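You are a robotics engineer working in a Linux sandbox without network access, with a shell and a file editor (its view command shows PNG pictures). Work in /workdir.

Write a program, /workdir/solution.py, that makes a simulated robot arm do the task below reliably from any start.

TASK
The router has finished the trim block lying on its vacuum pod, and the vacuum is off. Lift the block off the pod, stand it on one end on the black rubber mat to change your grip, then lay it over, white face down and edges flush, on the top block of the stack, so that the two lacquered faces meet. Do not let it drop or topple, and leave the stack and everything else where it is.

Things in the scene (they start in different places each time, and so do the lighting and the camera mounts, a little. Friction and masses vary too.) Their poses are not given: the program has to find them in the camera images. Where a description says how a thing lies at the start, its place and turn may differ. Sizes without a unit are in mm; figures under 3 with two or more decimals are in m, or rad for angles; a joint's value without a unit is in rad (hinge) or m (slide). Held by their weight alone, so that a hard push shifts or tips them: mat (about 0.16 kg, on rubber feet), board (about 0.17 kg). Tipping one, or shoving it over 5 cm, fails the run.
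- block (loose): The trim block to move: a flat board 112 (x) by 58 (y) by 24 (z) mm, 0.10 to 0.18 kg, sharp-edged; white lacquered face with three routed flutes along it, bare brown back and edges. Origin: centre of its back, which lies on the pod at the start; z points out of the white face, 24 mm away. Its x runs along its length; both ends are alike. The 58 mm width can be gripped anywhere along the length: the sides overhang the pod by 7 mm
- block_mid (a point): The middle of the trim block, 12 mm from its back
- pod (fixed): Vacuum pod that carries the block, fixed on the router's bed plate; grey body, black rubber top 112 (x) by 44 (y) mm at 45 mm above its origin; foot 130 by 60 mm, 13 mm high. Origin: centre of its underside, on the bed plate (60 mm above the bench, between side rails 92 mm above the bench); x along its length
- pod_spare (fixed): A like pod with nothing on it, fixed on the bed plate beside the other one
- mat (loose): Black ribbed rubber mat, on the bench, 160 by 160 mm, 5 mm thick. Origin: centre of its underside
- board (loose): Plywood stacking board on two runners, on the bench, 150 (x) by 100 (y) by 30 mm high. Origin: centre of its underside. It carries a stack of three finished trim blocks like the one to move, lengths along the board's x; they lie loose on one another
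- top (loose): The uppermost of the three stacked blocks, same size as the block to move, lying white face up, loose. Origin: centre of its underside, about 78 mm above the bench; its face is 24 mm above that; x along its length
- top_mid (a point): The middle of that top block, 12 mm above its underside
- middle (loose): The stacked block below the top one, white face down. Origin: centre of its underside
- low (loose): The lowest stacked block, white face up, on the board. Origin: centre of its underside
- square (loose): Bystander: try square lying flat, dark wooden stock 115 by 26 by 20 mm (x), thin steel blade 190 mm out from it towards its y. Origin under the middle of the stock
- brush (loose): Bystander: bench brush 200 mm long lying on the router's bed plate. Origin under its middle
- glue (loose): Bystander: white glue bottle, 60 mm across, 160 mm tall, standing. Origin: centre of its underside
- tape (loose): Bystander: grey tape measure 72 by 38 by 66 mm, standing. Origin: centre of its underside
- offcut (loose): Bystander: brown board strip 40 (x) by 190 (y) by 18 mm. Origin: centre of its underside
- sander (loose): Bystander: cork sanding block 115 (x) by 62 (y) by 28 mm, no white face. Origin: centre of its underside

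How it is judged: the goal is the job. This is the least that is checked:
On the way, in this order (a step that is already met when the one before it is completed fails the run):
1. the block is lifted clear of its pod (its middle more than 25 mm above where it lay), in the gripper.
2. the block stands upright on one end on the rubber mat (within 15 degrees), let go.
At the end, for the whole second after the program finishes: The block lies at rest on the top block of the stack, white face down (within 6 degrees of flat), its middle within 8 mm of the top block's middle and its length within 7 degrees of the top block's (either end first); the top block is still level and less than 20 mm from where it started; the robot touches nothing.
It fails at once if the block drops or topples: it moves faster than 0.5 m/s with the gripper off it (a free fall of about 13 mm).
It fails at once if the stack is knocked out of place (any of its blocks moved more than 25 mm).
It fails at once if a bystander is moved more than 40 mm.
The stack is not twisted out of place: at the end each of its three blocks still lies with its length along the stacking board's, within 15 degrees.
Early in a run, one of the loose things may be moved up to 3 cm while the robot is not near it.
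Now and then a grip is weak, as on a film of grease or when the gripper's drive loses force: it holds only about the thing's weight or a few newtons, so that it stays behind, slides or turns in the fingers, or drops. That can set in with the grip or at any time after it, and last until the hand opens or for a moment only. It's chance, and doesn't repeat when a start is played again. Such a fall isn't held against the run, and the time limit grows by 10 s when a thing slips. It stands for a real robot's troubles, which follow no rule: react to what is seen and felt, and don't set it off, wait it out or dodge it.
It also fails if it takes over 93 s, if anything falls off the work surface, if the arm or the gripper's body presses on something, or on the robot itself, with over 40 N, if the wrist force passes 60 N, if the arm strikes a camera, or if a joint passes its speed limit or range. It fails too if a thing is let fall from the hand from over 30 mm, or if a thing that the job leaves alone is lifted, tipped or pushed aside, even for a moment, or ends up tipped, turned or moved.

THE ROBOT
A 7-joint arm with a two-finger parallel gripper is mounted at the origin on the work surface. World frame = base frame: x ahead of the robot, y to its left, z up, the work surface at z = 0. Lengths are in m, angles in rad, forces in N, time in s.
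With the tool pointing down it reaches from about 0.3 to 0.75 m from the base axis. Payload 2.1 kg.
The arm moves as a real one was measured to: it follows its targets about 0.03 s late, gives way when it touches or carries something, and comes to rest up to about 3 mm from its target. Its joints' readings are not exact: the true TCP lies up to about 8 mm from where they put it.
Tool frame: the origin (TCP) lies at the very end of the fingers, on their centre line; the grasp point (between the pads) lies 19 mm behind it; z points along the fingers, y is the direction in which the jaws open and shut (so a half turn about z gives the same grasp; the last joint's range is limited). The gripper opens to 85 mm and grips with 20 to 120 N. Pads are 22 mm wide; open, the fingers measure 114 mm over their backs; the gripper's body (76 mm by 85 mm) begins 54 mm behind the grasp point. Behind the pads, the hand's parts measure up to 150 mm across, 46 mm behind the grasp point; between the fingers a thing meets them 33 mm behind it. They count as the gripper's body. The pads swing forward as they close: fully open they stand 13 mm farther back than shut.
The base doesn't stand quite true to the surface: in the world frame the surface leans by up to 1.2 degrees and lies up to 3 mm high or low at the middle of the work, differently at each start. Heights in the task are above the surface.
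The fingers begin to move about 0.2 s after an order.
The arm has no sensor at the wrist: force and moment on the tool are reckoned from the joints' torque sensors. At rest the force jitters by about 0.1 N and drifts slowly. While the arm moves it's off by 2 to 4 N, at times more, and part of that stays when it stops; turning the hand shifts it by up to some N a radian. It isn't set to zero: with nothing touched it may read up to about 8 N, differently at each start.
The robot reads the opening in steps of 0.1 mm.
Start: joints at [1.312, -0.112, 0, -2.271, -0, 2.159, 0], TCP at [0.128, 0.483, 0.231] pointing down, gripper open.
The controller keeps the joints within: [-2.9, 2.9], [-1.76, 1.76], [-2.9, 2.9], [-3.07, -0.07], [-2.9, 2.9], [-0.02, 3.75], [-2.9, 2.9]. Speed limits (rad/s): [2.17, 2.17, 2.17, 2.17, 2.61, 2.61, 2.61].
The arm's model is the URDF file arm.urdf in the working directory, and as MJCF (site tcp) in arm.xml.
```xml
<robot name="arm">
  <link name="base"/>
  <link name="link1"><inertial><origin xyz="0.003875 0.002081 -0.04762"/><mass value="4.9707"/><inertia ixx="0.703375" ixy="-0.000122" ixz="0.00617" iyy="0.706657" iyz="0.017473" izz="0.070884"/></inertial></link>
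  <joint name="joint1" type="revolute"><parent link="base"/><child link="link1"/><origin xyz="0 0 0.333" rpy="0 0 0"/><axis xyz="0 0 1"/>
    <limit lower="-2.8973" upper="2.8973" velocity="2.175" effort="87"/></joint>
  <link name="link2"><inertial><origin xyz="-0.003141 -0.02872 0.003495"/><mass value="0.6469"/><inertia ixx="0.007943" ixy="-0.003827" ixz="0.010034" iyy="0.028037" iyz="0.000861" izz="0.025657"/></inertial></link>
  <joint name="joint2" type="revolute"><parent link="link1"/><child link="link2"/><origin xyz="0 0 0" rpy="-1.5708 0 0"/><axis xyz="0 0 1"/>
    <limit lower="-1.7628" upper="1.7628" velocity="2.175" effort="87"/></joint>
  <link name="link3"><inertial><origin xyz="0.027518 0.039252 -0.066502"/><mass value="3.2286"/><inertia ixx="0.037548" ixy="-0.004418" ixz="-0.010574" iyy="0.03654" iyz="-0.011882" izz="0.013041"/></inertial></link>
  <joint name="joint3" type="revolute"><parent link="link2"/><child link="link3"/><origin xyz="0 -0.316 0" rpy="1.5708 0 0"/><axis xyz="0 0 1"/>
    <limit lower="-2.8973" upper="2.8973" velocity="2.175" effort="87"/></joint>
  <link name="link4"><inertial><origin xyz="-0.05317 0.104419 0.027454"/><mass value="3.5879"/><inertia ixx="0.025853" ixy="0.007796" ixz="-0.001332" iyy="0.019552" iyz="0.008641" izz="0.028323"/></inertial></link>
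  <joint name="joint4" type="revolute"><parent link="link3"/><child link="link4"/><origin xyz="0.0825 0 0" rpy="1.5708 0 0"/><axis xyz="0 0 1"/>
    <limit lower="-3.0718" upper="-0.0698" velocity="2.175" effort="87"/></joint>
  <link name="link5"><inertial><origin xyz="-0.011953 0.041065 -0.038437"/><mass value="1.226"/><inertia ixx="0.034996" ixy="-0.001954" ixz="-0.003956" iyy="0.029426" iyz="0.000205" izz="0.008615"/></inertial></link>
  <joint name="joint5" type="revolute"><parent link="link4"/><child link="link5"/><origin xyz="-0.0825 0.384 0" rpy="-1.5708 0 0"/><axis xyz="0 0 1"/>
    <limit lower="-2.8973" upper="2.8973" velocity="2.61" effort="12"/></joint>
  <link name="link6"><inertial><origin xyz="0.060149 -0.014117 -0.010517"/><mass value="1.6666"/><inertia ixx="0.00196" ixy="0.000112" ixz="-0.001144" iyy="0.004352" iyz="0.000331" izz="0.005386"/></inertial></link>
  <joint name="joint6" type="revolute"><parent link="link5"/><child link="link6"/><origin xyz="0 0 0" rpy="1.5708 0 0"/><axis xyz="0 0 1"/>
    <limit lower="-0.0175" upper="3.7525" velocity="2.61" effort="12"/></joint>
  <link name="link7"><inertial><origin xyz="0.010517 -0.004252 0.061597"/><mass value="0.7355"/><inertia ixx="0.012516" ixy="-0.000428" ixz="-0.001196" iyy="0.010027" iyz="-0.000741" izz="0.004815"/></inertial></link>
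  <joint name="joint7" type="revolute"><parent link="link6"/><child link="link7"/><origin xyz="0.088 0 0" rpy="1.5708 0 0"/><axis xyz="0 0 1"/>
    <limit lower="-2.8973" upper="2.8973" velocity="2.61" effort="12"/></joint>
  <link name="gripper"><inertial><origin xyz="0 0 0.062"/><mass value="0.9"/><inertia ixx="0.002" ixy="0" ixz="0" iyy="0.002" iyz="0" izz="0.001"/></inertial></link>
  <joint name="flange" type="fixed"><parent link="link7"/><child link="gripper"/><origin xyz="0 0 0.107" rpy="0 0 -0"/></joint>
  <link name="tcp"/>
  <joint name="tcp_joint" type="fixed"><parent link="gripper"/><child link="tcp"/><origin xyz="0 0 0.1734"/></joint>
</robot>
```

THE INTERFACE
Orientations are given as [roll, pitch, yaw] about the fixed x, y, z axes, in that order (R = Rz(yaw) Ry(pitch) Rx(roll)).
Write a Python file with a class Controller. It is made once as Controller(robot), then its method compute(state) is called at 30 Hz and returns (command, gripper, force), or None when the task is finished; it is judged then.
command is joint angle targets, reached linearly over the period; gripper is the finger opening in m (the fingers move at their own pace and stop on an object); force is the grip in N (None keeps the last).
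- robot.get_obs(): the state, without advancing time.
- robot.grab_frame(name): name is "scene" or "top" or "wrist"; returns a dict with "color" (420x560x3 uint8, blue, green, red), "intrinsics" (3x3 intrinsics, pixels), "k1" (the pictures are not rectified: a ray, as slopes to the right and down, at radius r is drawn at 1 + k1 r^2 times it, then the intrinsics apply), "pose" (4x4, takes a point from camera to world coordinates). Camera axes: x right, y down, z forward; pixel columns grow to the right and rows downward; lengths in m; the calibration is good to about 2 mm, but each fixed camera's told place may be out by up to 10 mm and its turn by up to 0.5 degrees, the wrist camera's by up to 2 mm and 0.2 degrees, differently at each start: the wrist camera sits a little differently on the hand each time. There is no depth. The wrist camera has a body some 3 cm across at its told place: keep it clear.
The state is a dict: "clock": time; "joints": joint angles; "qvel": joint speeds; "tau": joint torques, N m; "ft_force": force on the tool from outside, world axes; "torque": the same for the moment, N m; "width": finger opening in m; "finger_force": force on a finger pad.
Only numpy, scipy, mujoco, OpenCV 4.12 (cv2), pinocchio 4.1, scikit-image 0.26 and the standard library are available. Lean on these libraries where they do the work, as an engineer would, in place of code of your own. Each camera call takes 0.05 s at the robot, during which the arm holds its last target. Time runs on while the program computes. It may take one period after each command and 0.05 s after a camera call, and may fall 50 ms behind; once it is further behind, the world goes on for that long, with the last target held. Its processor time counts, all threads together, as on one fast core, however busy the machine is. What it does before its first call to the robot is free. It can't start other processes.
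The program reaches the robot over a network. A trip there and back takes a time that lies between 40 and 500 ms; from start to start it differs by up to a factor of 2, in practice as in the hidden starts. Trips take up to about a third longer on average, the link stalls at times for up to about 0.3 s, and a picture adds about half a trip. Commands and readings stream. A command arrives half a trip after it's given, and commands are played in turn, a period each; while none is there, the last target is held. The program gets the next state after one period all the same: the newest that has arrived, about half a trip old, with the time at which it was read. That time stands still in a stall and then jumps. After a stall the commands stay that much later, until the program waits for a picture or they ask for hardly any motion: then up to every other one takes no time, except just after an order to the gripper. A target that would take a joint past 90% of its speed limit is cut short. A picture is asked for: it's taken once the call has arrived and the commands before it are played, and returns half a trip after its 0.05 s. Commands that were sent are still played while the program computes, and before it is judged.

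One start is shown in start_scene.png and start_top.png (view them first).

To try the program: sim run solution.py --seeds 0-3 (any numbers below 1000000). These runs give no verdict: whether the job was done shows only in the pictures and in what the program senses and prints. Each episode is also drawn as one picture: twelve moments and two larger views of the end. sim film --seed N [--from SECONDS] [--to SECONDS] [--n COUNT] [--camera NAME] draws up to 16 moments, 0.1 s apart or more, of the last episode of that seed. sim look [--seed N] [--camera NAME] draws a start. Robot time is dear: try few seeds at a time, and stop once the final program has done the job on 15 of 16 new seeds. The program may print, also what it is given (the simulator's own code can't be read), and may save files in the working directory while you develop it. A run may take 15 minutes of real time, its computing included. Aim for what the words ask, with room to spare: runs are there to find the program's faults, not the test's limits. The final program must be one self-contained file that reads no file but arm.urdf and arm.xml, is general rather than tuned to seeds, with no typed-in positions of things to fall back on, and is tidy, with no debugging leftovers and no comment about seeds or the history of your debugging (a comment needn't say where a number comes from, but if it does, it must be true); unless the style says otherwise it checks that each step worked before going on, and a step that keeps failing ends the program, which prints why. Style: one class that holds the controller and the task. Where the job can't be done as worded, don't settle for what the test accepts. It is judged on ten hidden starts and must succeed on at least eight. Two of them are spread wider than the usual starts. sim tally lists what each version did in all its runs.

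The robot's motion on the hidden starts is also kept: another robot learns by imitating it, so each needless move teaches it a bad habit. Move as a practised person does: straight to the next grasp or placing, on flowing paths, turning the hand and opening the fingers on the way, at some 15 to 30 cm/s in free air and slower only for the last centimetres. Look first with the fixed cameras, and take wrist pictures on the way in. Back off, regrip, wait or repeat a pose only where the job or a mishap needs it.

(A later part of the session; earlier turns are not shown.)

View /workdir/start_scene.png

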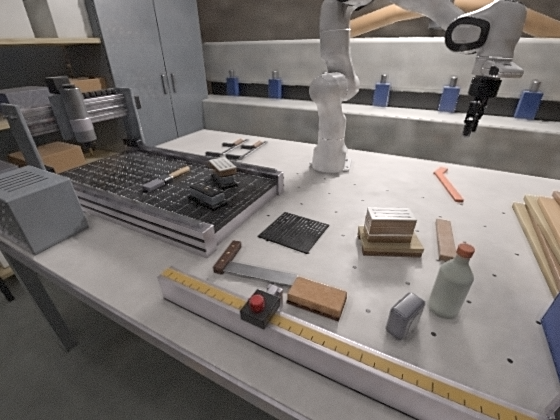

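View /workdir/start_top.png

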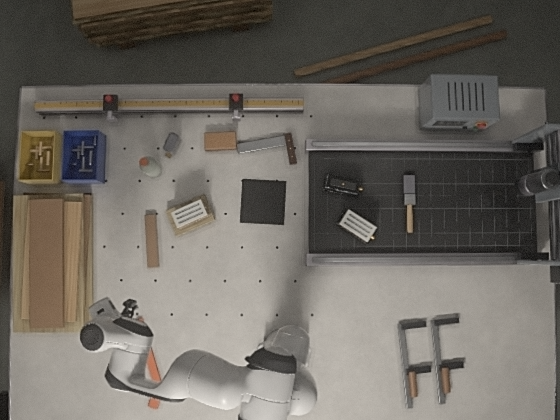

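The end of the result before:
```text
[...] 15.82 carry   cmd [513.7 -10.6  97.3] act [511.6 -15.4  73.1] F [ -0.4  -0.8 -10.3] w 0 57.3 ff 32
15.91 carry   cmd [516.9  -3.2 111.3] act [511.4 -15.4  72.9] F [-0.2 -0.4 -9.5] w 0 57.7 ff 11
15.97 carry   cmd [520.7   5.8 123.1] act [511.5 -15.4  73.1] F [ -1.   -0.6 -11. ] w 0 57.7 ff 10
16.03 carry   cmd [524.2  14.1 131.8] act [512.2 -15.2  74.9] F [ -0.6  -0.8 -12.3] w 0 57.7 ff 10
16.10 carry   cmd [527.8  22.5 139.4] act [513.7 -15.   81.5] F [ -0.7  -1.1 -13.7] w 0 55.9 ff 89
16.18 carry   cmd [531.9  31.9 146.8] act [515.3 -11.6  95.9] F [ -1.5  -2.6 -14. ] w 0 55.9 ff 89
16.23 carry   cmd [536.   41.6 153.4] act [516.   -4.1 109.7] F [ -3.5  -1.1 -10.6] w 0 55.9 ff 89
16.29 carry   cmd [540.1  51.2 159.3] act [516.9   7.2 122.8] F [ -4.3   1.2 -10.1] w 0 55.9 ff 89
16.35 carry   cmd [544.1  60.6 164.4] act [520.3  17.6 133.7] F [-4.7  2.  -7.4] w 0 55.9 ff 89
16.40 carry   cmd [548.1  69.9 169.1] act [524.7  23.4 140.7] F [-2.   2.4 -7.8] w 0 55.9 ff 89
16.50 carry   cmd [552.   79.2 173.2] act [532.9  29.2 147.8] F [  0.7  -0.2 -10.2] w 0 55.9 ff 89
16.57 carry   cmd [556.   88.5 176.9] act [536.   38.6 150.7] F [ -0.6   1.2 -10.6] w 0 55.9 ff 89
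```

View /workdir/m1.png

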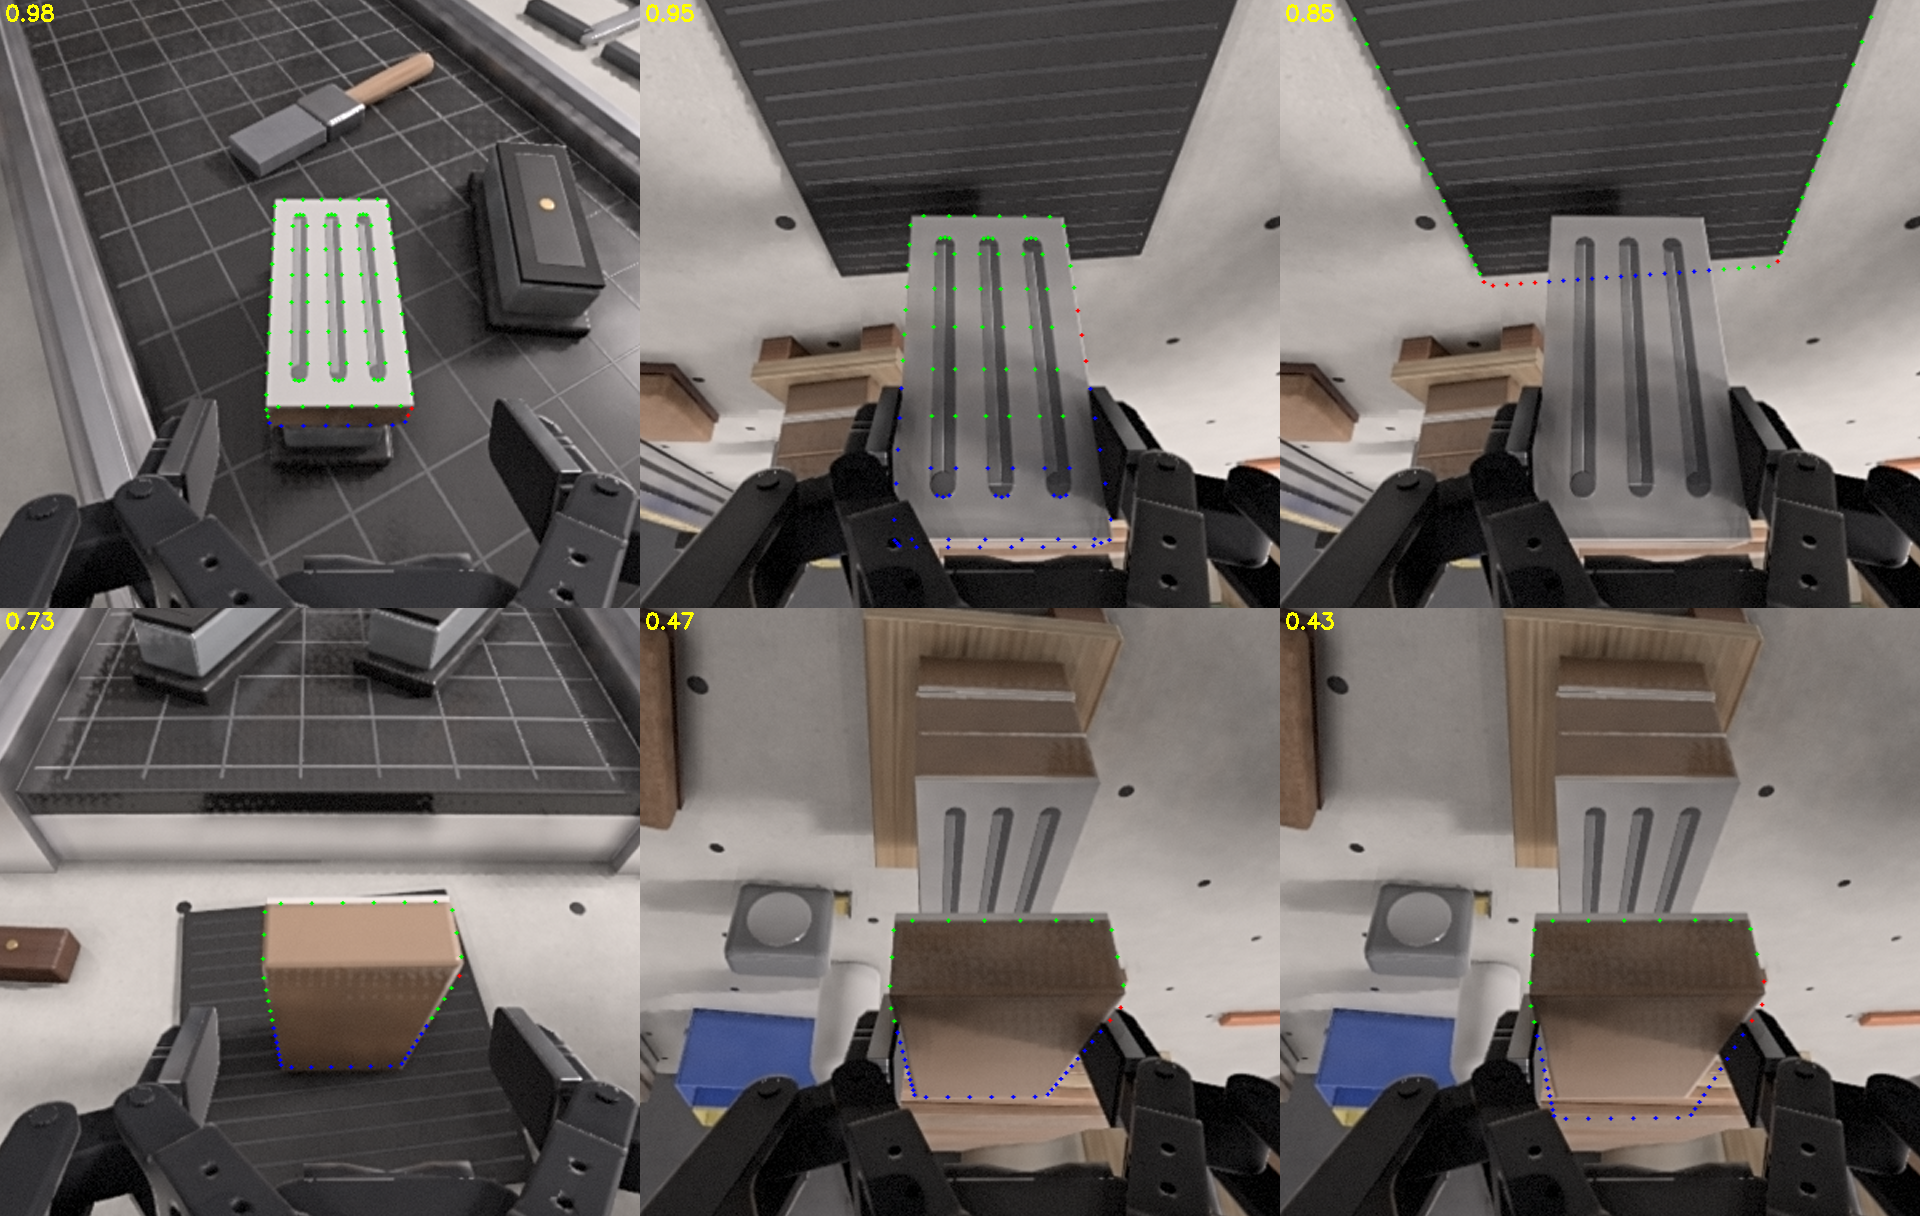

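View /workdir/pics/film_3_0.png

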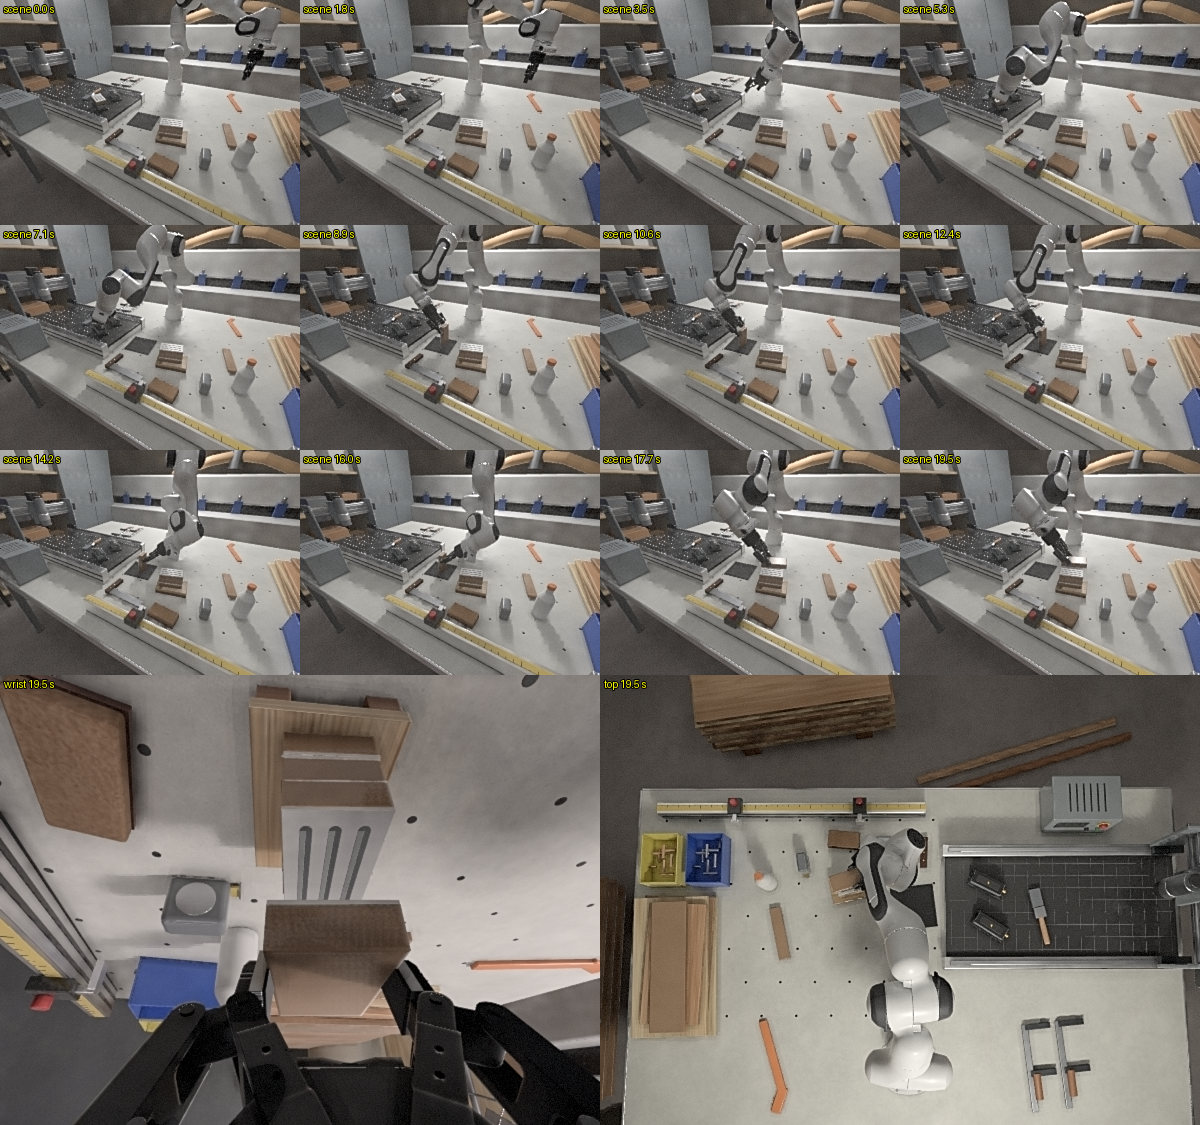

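```bash
cd /workdir; cat > dev/ed.py <<'E'
s=open('/workdir/solution.py').read()
def rep(a,b):
    global s
    assert s.count(a)==1,(s.count(a),a)
    s=s.replace(a,b)
def between(a,b,new):
    global s
    assert s.count(a)==1,a
    i=s.index(a); j=s.index(b,i)
    s=s[:i]+new+s[j:]
def save(): open('/workdir/solution.py','w').write(s)
E
PYTHONPATH=dev python - <<'E'
from ed import *
rep("LACQUER = 0.001","LACQUER = 0.002")
between("# Grasps: the TCP","STANDOFF, SWING",'''# Grasps, best first: the hand's lean from the normal of the side it comes from (degrees), and the
# TCP's distance from the block's middle towards the hand's end and its depth under that side.
GRASPS_FOR_MAT = ((50, 0.004, 0.014), (40, 0.016, 0.015), (20, 0.020, 0.016))
GRASPS_FOR_STACK = ((40, -0.002, 0.015), (40, 0.014, 0.015), (20, 0.0, 0.016))
''')
rep("TOUCH_FORCE, BUMP_FORCE = 4.0, 25.0","TOUCH_FORCE, BUMP_FORCE = 3.0, 20.0")
rep("GOOD_FIT = 0.6","GOOD_FIT, FAIR_FIT = 0.65, 0.45")
between("def edge_model","def hidden",'''def edge_model(half, spacing, lacquered):
    """Points on the edges of a box, and on the flutes of a block.

    Each has the normal of the face it bounds and the direction out of that face. It shows if
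    the face beyond it is turned away (beyond = -1), is in view (1), or in either case (0).
    """
    rows = []
    for i, j in itertools.permutations(range(3), 2):
        k = 3 - i - j
        count = max(2, round(2 * half[k] / spacing))
        for sign_i, sign_j in itertools.product((-1, 1), repeat=2):
            face, out = sign_i * np.eye(3)[i], sign_j * np.eye(3)[j]
            for share in (np.arange(count) + 0.5) / count * 2 - 1:
                point = (face + out + share * np.eye(3)[k]) * half
                if not lacquered:
                    rows.append((point, face, out, -1, DARK))
                elif out[2] > 0:
                    rows.append((point - LACQUER * UP, face, out, 0, BROWN))
                elif face[2] > 0:
                    rows.append((point, face, out, -1, ANY))
                else:
                    rows.append((point, face, out, -1, BROWN))
                    if i == 0:
                        rows.append((point, face, out, 1, ANY))
    for y, sign in itertools.product((-FLUTE_PITCH, 0, FLUTE_PITCH), (-1, 1)) if lacquered else ():
        rim = [(x, sign * Y) for x in np.linspace(-0.9, 0.9, 6) * FLUTE_REACH]
        rim += [(sign * FLUTE_REACH, sign * turn("z", angle) @ X) for angle in (-0.5, 0, 0.5)]
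        rows += [((x, y, half[2]) + FLUTE_RADIUS * out, UP, out, 0, DARK) for x, out in rim]
    return np.rec.array([(*row, np.cross(row[1], row[2])) for row in rows], dtype=[
        ("point", "f4", 3), ("face", "f4", 3), ("out", "f4", 3), ("beyond", "i4"), ("kind", "i4"),
        ("along", "f4", 3)])


''')
rep('''    seen &= ~model.silhouette | (eye @ model.out.T <= (model.point * model.out).sum(axis=1))
''','''    seen &= model.beyond * (eye @ model.out.T - (model.point * model.out).sum(axis=1)) >= 0
''')
between('''    score = np.where(model.kind == BROWN''',"def nearest_edges",'''    contrast = np.hypot(lighter, browner)
    score = np.where(model.kind == BROWN, np.maximum(-browner, np.minimum(0.5 * contrast, 0.35)),
                     np.where(model.kind == DARK, lighter, 0.8 * contrast))
    return np.clip(score, -0.5, 1)


''')
between("def nearest_edges","def locate",'''def nearest_edges(view, model, pixels, normal, window):
    """Offset along its normal from each point to the likeliest edge, and its merit (0 if none)."""
    offsets = np.arange(-window - 1, window + 1.1, 0.5)
    line = pixels + offsets[:, None, None] * normal
    step = sample(view.colours, line + normal) - sample(view.colours, line - normal)
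    strength = np.where(model.kind == DARK, step[..., 0], np.hypot(step[..., 0], step[..., 1]))
    suits = agreement(view, model, line, normal, 2.0)[1:-1]
    before, middle, after = strength[:-2], strength[1:-1], strength[2:]
    peaks = (middle >= before) & (middle > after) & (middle > 3.5) & (suits > 0.2)
    merit = peaks * np.sqrt(np.abs(suits))
    rank = merit * np.sqrt(np.abs(middle)) * np.exp(-(offsets[1:-1, None] / window) ** 2)
    pick = rank.argmax(axis=0), np.arange(len(pixels))
    curvature = np.minimum(before[pick] - 2 * middle[pick] + after[pick], -1e-6)
    fraction = np.clip((before[pick] - after[pick]) / curvature, -1, 1)
    return offsets[1:-1][pick[0]] + 0.25 * fraction, merit[pick]


''')
between("    # A shrinking random search","class Controller",'''    # A shrinking random search brings the outline to within a few pixels.
    grain = spread((4, 4, 5), (6, 6, 6))
    count = np.clip(np.prod(np.maximum(1, 2 * ranges / grain)), 128, 8192)
    steps = (qmc.Sobol(6, seed=0).random_base2(round(np.log2(count))) * 2 - 1) * ranges
    scale = view.frame["intrinsics"][0, 0] / np.linalg.norm(guess[:3, 3] - eye)
    random = np.random.default_rng(0)
    useful = outline(view, model, poses_at(steps[:32]))[2].mean(axis=0) > 0.2
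    useful = model[useful & ~hidden(eye, apply(guess, model.point), screens)]
    if len(useful) < 10:
        return guess, 0.0
    for reach, points in ((0.0035, useful[::2]), (0.0025, useful), (0.0017, useful)):
        pixels, normal, seen = outline(view, points, poses_at(steps))
        score = agreement(view, points, pixels, normal, max(1.5, reach * scale))
        best = steps[np.argsort(-(score * seen).sum(axis=1) / (seen.sum(axis=1) + 15))[:20]]
        jitter = random.normal(size=(300, 6)) * np.minimum(grain, ranges) * reach / 0.006
        steps = np.r_[best, np.clip(np.tile(best, (15, 1)) + jitter, -ranges, ranges)]

    # Robust Gauss-Newton steps on the edges, with the guess as a prior.
    step, nudge = best[0], 2e-4
    for window in (6, 4, 3, 2.5, 2, 2):
        poses = poses_at(step + np.r_[np.zeros((1, 6)), nudge * np.eye(6)])
        pixels, normal, seen = outline(view, model, poses)
        seen = seen[0] & ~hidden(eye, apply(poses[0], model.point), screens)
        offset, merit = nearest_edges(view, model, pixels[0], normal[0], window)
        slope = ((pixels[1:] - pixels[0]) * normal[0]).sum(axis=2).T / nudge
        weight = seen * merit
        for _ in range(3):
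            change = np.linalg.solve(slope.T * weight @ slope + np.diag(4 / ranges ** 2),
                                     slope.T @ (weight * offset) - 4 * step / ranges ** 2)
            miss = offset - slope @ change
            weight = seen * merit / (1 + (3 * miss / window) ** 2)
        step = step + change
    return poses_at(step[None])[0], (seen * merit * (np.abs(miss) < 1.2)).sum() / max(seen.sum(), 30)


def locate_widening(view, model, guess, searches, pivot=None, screens=()):
    """Try ever wider searches until one fits well; return the best pose, or None if all are poor."""
    best, best_quality = None, FAIR_FIT
    for ranges in searches:
        seen, quality = locate(view, model, guess, ranges, pivot, screens)
        if quality > best_quality:
            best, best_quality = seen, quality + 0.03
        if quality > GOOD_FIT and np.linalg.norm((seen - guess)[:3, 3]) < ranges[:3].max():
            break
    return best


''')
rep("edge_model(BLOCK, 0.009","edge_model(BLOCK, 0.007")
between('''        view = self.look()
        near, wide''',"    def grip",'''        near, wide = spread((15, 15, 8), (2, 2, 5)), spread((45, 45, 8), (3, 3, 12))
        return locate_widening(self.look(), self.block_edges, block, (wide,) if rough else (near, wide))

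''')
between("        clear = yield from self.slide(goal, arrive","        if look_round:",'''        bumped = self.bump_watch()
        for _ in self.slide(goal, arrive=-goal[:3, 2], settle_speed=0.06, stop=bumped):
            if np.linalg.norm((self.tool() - goal)[:3, 3]) < 0.003:
                self.opening = 0.0
            yield
''')
rep('''        firm = yield from self.wait(lambda: self.state["finger_force"] > 0.3 * GRIP_FORCE, 2.0)
''','''        firm = self.opening == 0 and (yield from self.wait(
            lambda: self.state["finger_force"] > 0.5 * GRIP_FORCE, 2.0))
''')
between("    def stand_on_mat","    def release",'''    def stand_on_mat(self, source):
        """Carry the block to the mat and leave it standing; return its pose if that is known."""
        _, plan = self.choose_stand(self.held, self.target)
        if not (yield from self.carry(plan, MAT_HOVER)):
            return (yield from self.after_loss(source))
        spot = np.linalg.inv(self.mat) @ plan
        for tries_left in (2, 1, 0):
            view = self.look()
            block = self.measure_held(view)
            if block is None:
                return (yield from self.after_loss(self.mat @ spot))
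            self.mat = self.measure_support(view, self.mat_edges, self.mat, block, "mat")
            if not tries_left or (yield from self.in_line(block, self.mat @ spot, MAT_HOVER)):
                return (yield from self.put_down(self.mat @ spot))

    def lay_on_stack(self, source):
        """Carry the block to the stack and lay it there; return its pose if that is known."""
        _, plan = self.choose_lay(self.held, self.target)
        if not (yield from self.carry(plan, STACK_HOVER)):
            return (yield from self.after_loss(source))
        spot = np.linalg.inv(self.top) @ plan
        for tries_left in (2, 1, 0):
            view = self.look()
            block = self.measure_held(view)
            if block is None:
                block = yield from self.after_loss(self.top @ spot)
                break
            if not self.can_lay(self.top @ spot):
                print("The block has turned in the hand; it goes back to the mat for a new grip.")
                return (yield from self.stand_on_mat(None))
            self.top = self.measure_support(view, self.block_edges, self.top, block, "stack")
            if not tries_left or (yield from self.in_line(block, self.top @ spot, STACK_HOVER)):
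                block = yield from self.put_down(self.top @ spot)
                break
        if block is None:
            return None
        tool = self.tool()
        yield from self.slide(moved(tool, -0.04 * tool[:3, 2] + 0.02 * UP))
        return locate_widening(self.look(), self.block_edges, block,
                               (spread((8, 8, 3), (2, 2, 5)), spread((30, 30, 3), (2, 2, 25))))

    def carry(self, goal, hover):
        """Lift the held block and take it over its goal; return whether it is still in the hand."""
        if goal is None:
            raise RuntimeError("there is no way to put the block down with this grip")
        joints = self.reach(moved(goal, hover * UP) @ np.linalg.inv(self.held))
        return (yield from self.travel(joints, stop=self.hand_is_empty))

    def in_line(self, block, goal, hover):
        """Whether the block can go straight down to its goal. If not, line it up above that."""
        if (np.linalg.norm(rotation_between(block, goal)) < np.radians(12)
                and np.linalg.norm((goal - block)[:2, 3]) < 0.045):
            return True
        yield from self.slide(moved(goal, hover * UP) @ np.linalg.inv(self.held))
        return False

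    def put_down(self, goal):
        """Lower the block until it rests squarely on its support and let go; return its pose."""
        free_force = yield from self.descend(goal @ np.linalg.inv(self.held))
        for _ in range(8):
            block = self.measure_held(self.look())
            if block is None:
                return (yield from self.after_loss(goal))
            tilt = np.linalg.norm(rotation_between(block, goal)[:2])
            if tilt > np.radians(4) or block[2, 3] > goal[2, 3] + 0.006:
                # It has shifted in the fingers: roll it down about its lowest edge.
                low = CORNERS[np.argsort(apply(block, CORNERS)[:, 2])[:2]].mean(axis=0)
                goal = moved(goal, (apply(block, low) - apply(goal, low)) * (1, 1, 0))
                yield from self.slide(goal @ np.linalg.inv(self.held), settle_speed=0.015)
            elif (yield from self.wait(lambda: self.state["ft_force"][2] > free_force + TOUCH_FORCE, 0.25)):
                break
            elif block[2, 3] < goal[2, 3] - 0.008:
                raise RuntimeError("the block meets nothing where its support was seen")
            else:
                yield from self.slide(moved(self.tool(), -0.002 * UP), settle_speed=0.015)
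        yield from self.release()
        return block

    def descend(self, goal):
        """Go down to just past a tool pose, trimming out the arm's drift to the side.

        Returns the vertical force that was read before anything was touched.
        """
        sag = (self.forward(self.state["joints"]) - self.tool())[:3, 3]
        trim, forces, bumped = np.zeros(3), [self.state["ft_force"][2]], self.bump_watch()
        for _ in self.slide(moved(goal, -sag - 0.0015 * UP), arrive=UP, settle_speed=0.018,
                            stop=lambda: self.hand_is_empty() or bumped()):
            error = (self.forward(self.state["joints"]) - goal)[:3, 3]
            tool = self.tool()
            if 0.003 < error[2] < 0.022:
                forces.append(self.state["ft_force"][2])
                if tool[2, 3] > goal[2, 3] + 0.001:
                    trim -= 0.06 * np.clip(error, -0.003, 0.003) * (1, 1, 0)
            self.target = self.solve(moved(tool, trim), self.target)[0]
            yield
        return np.median(forces)

''')
rep("BOARD = np.array","CORNERS = np.array(list(itertools.product((-1, 1), repeat=3))) * BLOCK\nBOARD = np.array")
between("    def after_loss","    def hand_is_empty",'''    def after_loss(self, resting):
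        """Open the empty hand. Return the given resting pose if the block was lost close to it."""
        print("The block has slipped out of the hand.")
        lost_at = self.forward(self.state["joints"])[:3, 3]
        yield from self.release()
        if resting is not None and np.linalg.norm(lost_at - resting[:3, 3]) < 0.08:
            return resting
        return None

    def search(self):
        """Find the lost block: from overhead with the arm out of the way, then from the wrist."""
        yield from self.travel(self.home, lift=0.08)
        for spot in self.changed_spots(self.robot.grab_frame("top"))[:3]:
            yield from self.travel(self.choose_lookout(spot), lift=0.05)
            block = self.recognise(self.look(), spot)
            if block is not None:
                return block
        raise RuntimeError("the block is lost")

''')
between("    def look(self","        blue, green, red = cv2.split(cv2.Gauss",'''    def changed_spots(self, frame):
        """Where something like the block has turned up since the survey, likeliest first.

        Each spot is a level pose at the height of what is underneath, with x along the patch.
        """
        before, after = (cv2.GaussianBlur(plan_view(each, BED_TOP), (0, 0), 0.8) + 15
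                         for each in (self.first_picture, frame))
        change = np.log(after / before)
        change -= np.median(change, axis=(0, 1))
        warmer, lighter = change[..., 2] - change[..., 0], change.mean(axis=2)
        warmth = np.log(after[..., 2] / after[..., 0])
        brown = (warmer > 0.12) & (warmth > np.median(warmth) + 0.15)
        white = (lighter > 0.35) & ~dark_areas(grey_of(after))
        patches = morph(morph((brown | white) & WITHIN_REACH, cv2.MORPH_CLOSE, 5), cv2.MORPH_OPEN, 5)
        found = []
        for contour in cv2.findContours(patches.astype(np.uint8), cv2.RETR_EXTERNAL, cv2.CHAIN_APPROX_NONE)[0]:
            centre, size, angle = cv2.minAreaRect(contour)
            yaw = np.radians(angle + 90 * (size[1] > size[0]))
            spot = pose(np.r_[np.array(centre) * CELL + PLAN_ORIGIN, BED_TOP], turn("z", yaw))
            found.append((min(1, cv2.contourArea(contour) * CELL ** 2 / 0.005), spot))
        face, score = self.find_face(frame, cv2.blur(np.abs(lighter), (15, 15)) > 0.07, BED_TOP)
        if score > 0.5 and np.linalg.norm((face - self.top)[:2, 3] + self.bias[:2]) > 0.045:
            found.append((2, moved(face, BLOCK[2] * UP)))
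        found.append((0.01, moved(self.pod, -self.bias)))
        spots = []
        for _, spot in sorted(found, key=lambda option: -option[0]):
            ray = spot[:3, 3] - frame["pose"][:3, 3]
            for height in self.support_heights(spot[:3, 3] + self.bias)[:1]:
                position = frame["pose"][:3, 3] + ray * (height + 0.025 - frame["pose"][2, 3]) / ray[2]
                spots.append(pose(position + self.bias - 0.025 * UP, spot[:3, :3]))
        return spots

    def support_heights(self, position):
        """Heights of the surfaces that the block might rest on there, likeliest first."""
        column, row = np.clip(cell_of(position - self.bias), 0, np.array(PLAN_SIZE) - 1).astype(int)
        floor = BED_TOP if self.bed[row, column] else MAT[2]
        raised = [height for place, height in ((self.top, STACK_TOP), (self.pod, POD_TOP))
                  if np.all(np.abs(apply(np.linalg.inv(place), position)[:2]) < BLOCK[:2] + 0.005)]
        near = {height for height, distance in self.obstacles
                if distance[row, column] < 0.02 and floor < height < BOTTLE_TOP}
        return [*raised, floor, *sorted(near - set(raised))]

    def recognise(self, view, spot):
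        """The block near a spot, on whichever side it has come to rest, or else leaning."""
        sides = [turn("x", quarter * np.pi / 2) for quarter in range(4)]
        ends = [turn("yz", (sign * np.pi / 2, yaw)) for sign in (-1, 1) for yaw in (np.pi / 2, -np.pi / 2)]
        heights = self.support_heights(spot[:3, 3])
        rounds = ([(heights[0], side, spread((28, 28, 10), (3, 3, 18))) for side in sides + ends[:2]],
                  [(height, side, spread((28, 28, 10), (3, 3, 18))) for height in heights[1:] for side in sides],
                  [(heights[0] + 0.02, turn("y", pitch) @ side, spread((22, 22, 20), (45, 20, 18)))
                   for side in sides for pitch in (-0.6, 0, 0.6)])
        best, best_quality = None, FAIR_FIT + 0.1
        for guesses in rounds:
            for height, side, ranges in guesses:
                pivot = pose((*spot[:2, 3], height + np.abs(side[2]) @ BLOCK), spot[:3, :3])
                block, quality = locate(view, self.block_edges, pivot @ pose(rotation=side), ranges, pivot)
                if quality > 0.3:
                    block, quality = locate(view, self.block_edges, block, spread((5, 5, 8), (10, 10, 5)))
                if quality > best_quality and np.linalg.norm((block - self.top)[:3, 3]) > 0.018:
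                    best, best_quality = block, quality
            if best_quality > GOOD_FIT + 0.1:
                break
        return best

    def look(self):
        """Take a wrist picture and prepare it for edge fitting."""
        frame = self.robot.grab_frame("wrist")
        self.state = self.robot.get_obs()
''')
between("        view = SimpleNamespace(frame=frame","    # ---- Planning",'''        tool = frame["pose"] @ np.linalg.inv(self.camera_mount)
        jaw = self.state["width"] / 2
        parts = [((0, 0, -0.131), (0.038, 0.045, 0.031))]
        for side in (-1, 1):
            parts += [((0, side * (jaw + 0.0085), -0.030), (0.011, 0.007, 0.024)),
                      ((0, side * (jaw + 0.016), -0.072), (0.020, 0.022, 0.024))]
        return SimpleNamespace(frame=frame, tool=tool, colours=cv2.merge([grey, red - blue]),
                               tones=cv2.merge([np.log(grey + 15), (red - blue) / (grey + 25)]),
                               screens=[(tool @ pose(centre), np.array(half)) for centre, half in parts])

    def measure_held(self, view):
        """Update how the block sits in the hand; return its pose, or None if it is not there."""
        if self.hand_is_empty():
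            return None
        searches = (spread((5, 3, 5), (1, 5, 1)), spread((15, 3, 15), (2, 25, 2)),
                    spread((30, 3, 30), (2, 80, 2)))
        block = locate_widening(view, self.block_edges, view.tool @ self.held, searches,
                                pivot=view.tool @ pose((0, 0, -0.013)))
        if block is None:
            raise RuntimeError("the hand holds something, but the block is not to be made out in it")
        self.held = np.linalg.inv(view.tool) @ block
        return block

    @staticmethod
    def measure_support(view, model, guess, block, name):
        searches = (spread((28, 28, 10), (1.5, 1.5, 4)), spread((55, 55, 12), (1.5, 1.5, 10)))
        seen = locate_widening(view, model, guess, searches, screens=[(block, BLOCK + 0.002)])
        if seen is None:
            raise RuntimeError(f"the {name} is not to be made out under the hand")
        return seen

''')
rep("        bed, rails = self.find_bed(frame)\n","        bed, rails = self.find_bed(frame)\n        self.bed = bed\n")
rep("self.fixtures = self.obstacles = None","self.bed = self.fixtures = self.obstacles = None")
rep("if score > 0.12:","if score > 0.07:")
rep('''            corners = np.array(list(itertools.product((-1, 0, 1), (-1, 1), (-1, 1)))) * BLOCK
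''','''            corners = np.r_[CORNERS, CORNERS[:4] * (0, 1, 1)]
''')
rep("20 * (gap < 0.003)","2000 * max(0, 0.005 - gap)")
between("        sides, leans = ([-UP]","    def choose_grasp",'''        sides, kinds = ([-UP], GRASPS_FOR_STACK) if to_stack else ([UP, -UP, Y, -Y], GRASPS_FOR_MAT)
        for (rank, (lean, offset, depth)), side, end in itertools.product(enumerate(kinds), sides, (X, -X)):
            cos, sin = np.cos(np.radians(lean)), np.sin(np.radians(lean))
            back = cos * side + sin * end
            camera = (cos * end - sin * side) * (1 if to_stack else -1)
            axes = np.c_[-camera, np.cross(back, camera), -back]
            if block[2, :3] @ back > 0.5 and abs(block[2, :3] @ axes[:, 1]) < 0.72:
                yield rank, pose(offset * end + (np.abs(side) @ BLOCK - depth) * side, axes)

''')
rep("each with a small cost.","each with its rank.")
between("            for extra, grasp in sorted","            if best[1] is not None",'''            for rank, grasp in self.grasps(block, to_stack):
                if rank > 0 and best[0] < 9:
                    break
                cost, joints = self.effort(self.target, block @ grasp)
                if cost + rank < best[0]:
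                    choose = self.choose_lay if to_stack else self.choose_stand
                    cost += rank + choose(np.linalg.inv(grasp), joints)[0]
                    best = min(best, (cost, grasp), key=lambda option: option[0])
''')
between("    def choose_stand","            cost, joints = self.effort(start, block @ grasp)",'''    def can_lay(self, goal):
        """Whether the block, as it now sits in the hand, can be laid at the goal."""
        tool = goal @ np.linalg.inv(self.held)
        fingertips = apply(tool, np.array([(-0.011, 0, -0.005), (0.011, 0, -0.005)]))
        return (tool[2, 2] < -np.cos(np.radians(62)) and self.effort(self.target, tool)[0] < 12
                and fingertips[:, 2].min() > goal[2, 3] - BLOCK[2])

    def choose_lookout(self, spot):
        """Joints that have the wrist camera look down at a spot."""
        options = []
        for yaw, tilt in itertools.product(np.radians(range(0, 360, 45)), np.radians((0, 35))):
            camera = pose(spot[:3, 3], turn("yz", (np.pi + tilt, yaw))) @ pose((0, 0, -0.3))
            options.append(self.effort(self.target, camera @ np.linalg.inv(self.camera_mount)))
        cost, joints = min(options, key=lambda option: option[0])
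        if cost == np.inf:
            raise RuntimeError("the block has fallen out of reach")
        return joints

    def choose_stand(self, held, start):
        """Cost and pose of the block on the mat, placed and turned to suit this grasp and the next."""
        grasp = np.linalg.inv(held)
        upright = turn("y", np.sign(grasp[0, 2]) * np.pi / 2)
        shifts = np.array(list(itertools.product((0, -0.025, 0.025), (0, -0.025, 0.025), [MAT[2] + BLOCK[0]])))
        spots = apply(self.mat, shifts)
        column, row = cell_of(spots - self.bias).astype(int).T
        room = np.min([distance[row, column] for height, distance in self.obstacles if height > RAIL_TOP], axis=0)
        spot = spots[np.argmax(np.minimum(room, 0.18) - 0.3 * np.linalg.norm(shifts[:, :2], axis=1))]
        best = (np.inf, None)
        for yaw in np.radians(range(0, 360, 15)):
            block = pose(spot, turn("z", yaw) @ upright)
''')
rep("def travel(self, final, avoid=None, stop=None):","def travel(self, final, lift=0.0, avoid=None, stop=None):")
rep("        lift = 0.06 if self.held is not None else 0.0\n","")
rep("self.travel(joints, stop=self.hand_is_empty)","self.travel(joints, lift=0.06, stop=self.hand_is_empty)")
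between("    def slide(self","            turned = cv2.Rodrigues",'''    def slide(self, goal, bow=0, arrive=None, final=None, settle_speed=None, stop=None):
        """A short move that turns about a fixed axis.

        It may bow out to one side, or line up early so as to arrive from a given direction.
        """
        start = self.tool()
        rotation, offset = rotation_between(start, goal), (start - goal)[:3, 3]
        axial = 0 if arrive is None else (offset @ arrive) * arrive
        path = [self.target]
        for along in np.linspace(0, 1, 41)[1:]:
            share = along if arrive is None else 1 - max(0, 1 - along / 0.65) ** 2
            point = (goal[:3, 3] + (1 - along) * axial + (1 - share) * (offset - axial)
                     + 4 * along * (1 - along) * bow)
''')
rep("settle_speed + 5 * np.maximum(left - 0.005, 0)","settle_speed + 6 * np.maximum(left - 0.010, 0)")
rep("bow=0.012 * UP","bow=0.018 * UP")
rep("gaussian_filter1d, maximum_filter1d","gaussian_filter1d")
save()
E
sed -i "s/'place', 'set_down'/'descend', 'put_down'/" dev/wrap.py
python - <<'E'
s=open('/workdir/dev/show.py').read()
s=s.replace("return {}","return {'width':.056}").replace("c.robot=R(); v=c.look('top'); v.screens=scr; return v","c.robot=R(); c.camera_mount=MOUNT; v=c.look(); v.screens=scr if not NEW else v.screens; return v")
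s=s.replace("def mkview","import os; NEW=os.environ.get('NEW')\nMOUNT=pose((-.0811,.0149,-.1427),np.array([[0,.9488,.316],[-1,0,0],[0,-.316,.9488]]))\ndef mkview")
open('/workdir/dev/show.py','w').write(s)
E
NEW=1 python dev/show.py 283381; cp m1.png m2.png; python dev/top_test.py | cut -c1-14,75-200
```

View /workdir/m2.png

```text
block 0.98->0.96 d [ 3.4 -3.2 -0.3] [ 1.3 -0.5  0.4] vs old [-0.1 -0.2 -0.2] 284ms
block 0.95->0.94 d [ 0.3  0.9 -2.4] [-0.4  0.2 -0.1] vs old [ 0.   0.9 -0.4] 51ms
mat 0.85->0.92 d [  1.  -19.8   2.3] [-0.2  1.1  0.2] vs old [ 1.8 -4.9  0. ] 35ms
block 0.73->0.96 d [-1.8  7.6 -1.6] [1.2 0.3 0.7] vs old [-0.1  0.6  0.8] 27ms
block 0.47->0.51 d [-0.3  4.   1.9] [ 5.6  1.4 -0.1] vs old [-0.1  1.9  2.1] 25ms
block 0.43->0.31 d [-2.5 10.9  0.1] [1.1 0.6 1. ] vs old [-2.4  8.9 -4. ] 225ms
6 0.19 0.16 [ 5.6 [ 0.01  0.72 -0.2  -1.56 -0.72  1.85 -0.9 ] [-0.37  0.33  0.08 -2.26  0.81  2.17 -2.47] 0.042
7 0.19 0.11 [ 7 [-0.11  0.69 -0.19 -1.59 -0.69  1.81 -0.85] [ 0.19  0.49  0.18 -1.99  0.63  2.07 -2.41] 0.06
8 0.29 0.18 [ 5 [-0.04  0.36 -0.08 -2.11 -0.78  1.88 -0.64] [ 0.11  0.62  0.21 -1.77  0.53  1.97 -2.37] 0.053
9 0.25 0.17 [ 7 [-0.1   0.26 -0.05 -2.28 -0.88  1.97 -0.63] [-0.26  0.38  0.12 -2.19  1.02  2.35 -2.29] 0.043
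10 0.28 0.17 [.8 [-0.01  0.65 -0.15 -1.63 -0.56  1.65 -0.67] [-0.22  0.8   0.18 -1.43  0.31  1.67 -2.54] 0.044
11 0.28 0.18 [.8 [-0.09  0.48 -0.1  -1.9  -0.55  1.69 -0.55] [ 0.29  0.44  0.18 -2.08  0.7   2.13 -2.4 ] 0.078
12 0.27 0.12 [ 5.9 [-0.09  0.46 -0.11 -1.95 -0.67  1.79 -0.64] [-0.27  0.21  0.01 -2.45  1.06  2.32 -2.46] 0.029
13 0.26 0.19 [ 5.6 [-0.04  0.69 -0.21 -1.63 -0.84  2.03 -0.99] [-0.4   0.44  0.13 -2.08  0.75  2.14 -2.39] 0.042
14 0.29 0.12 [.2 [ 0.1   0.65 -0.17 -1.65 -0.7   1.8  -0.81] [-0.17  0.36  0.1  -2.24  1.27  2.53 -2.23] 0.042
15 0.31 0.18 [.3 [-0.04  0.22 -0.03 -2.34 -1.03  2.07 -0.67] [-0.33  0.53  0.17 -1.95  0.76  2.18 -2.28] 0.039
16 0.28 0.16 [ 5.6 [ 0.07  0.61 -0.17 -1.74 -0.78  1.9  -0.84] [-0.32  0.25  0.04 -2.38  1.02  2.3  -2.43] 0.042
17 0.28 0.16 [.2 [ 0.01  0.46 -0.09 -1.94 -0.55  1.7  -0.53] [-0.33  0.41  0.12 -2.13  0.8   2.19 -2.38] 0.022
18 0.22 0.54 [.4 [-0.61  0.36  0.05 -2.15  1.32  2.32  0.85] [ 0.51  0.42 -0.11 -2.1  -0.69  2.09  2.46] 0.04
19 0.27 0.09 [.8 [-0.48  0.36  0.06 -2.15  1.47  2.44  0.88] [-0.18  0.4   0.14 -2.17  1.07  2.41 -2.25] 0.036
20 0.27 0.16 [ 5.1 [-0.07  0.37 -0.1  -2.1  -0.87  1.96 -0.7 ] [ 0.07  0.89  0.26 -1.33  0.51  1.96 -2.1 ] 0.073
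21 0.22 0.13 [.5 [-0.17  0.39 -0.11 -2.07 -0.79  1.9  -0.67] [-0.3   0.32  0.08 -2.28  0.86  2.21 -2.45] 0.042
22 0.26 0.20 [.5 [ 0.01  0.4  -0.11 -2.07 -0.96  2.04 -0.77] [-0.23  0.56  0.18 -1.89  0.65  2.08 -2.33] 0.064
23 0.29 0.19 [ [ 0.01  0.79 -0.19 -1.42 -0.61  1.69 -0.84] [ 0.27  0.48  0.19 -2.02  0.68  2.11 -2.38] 0.078
```

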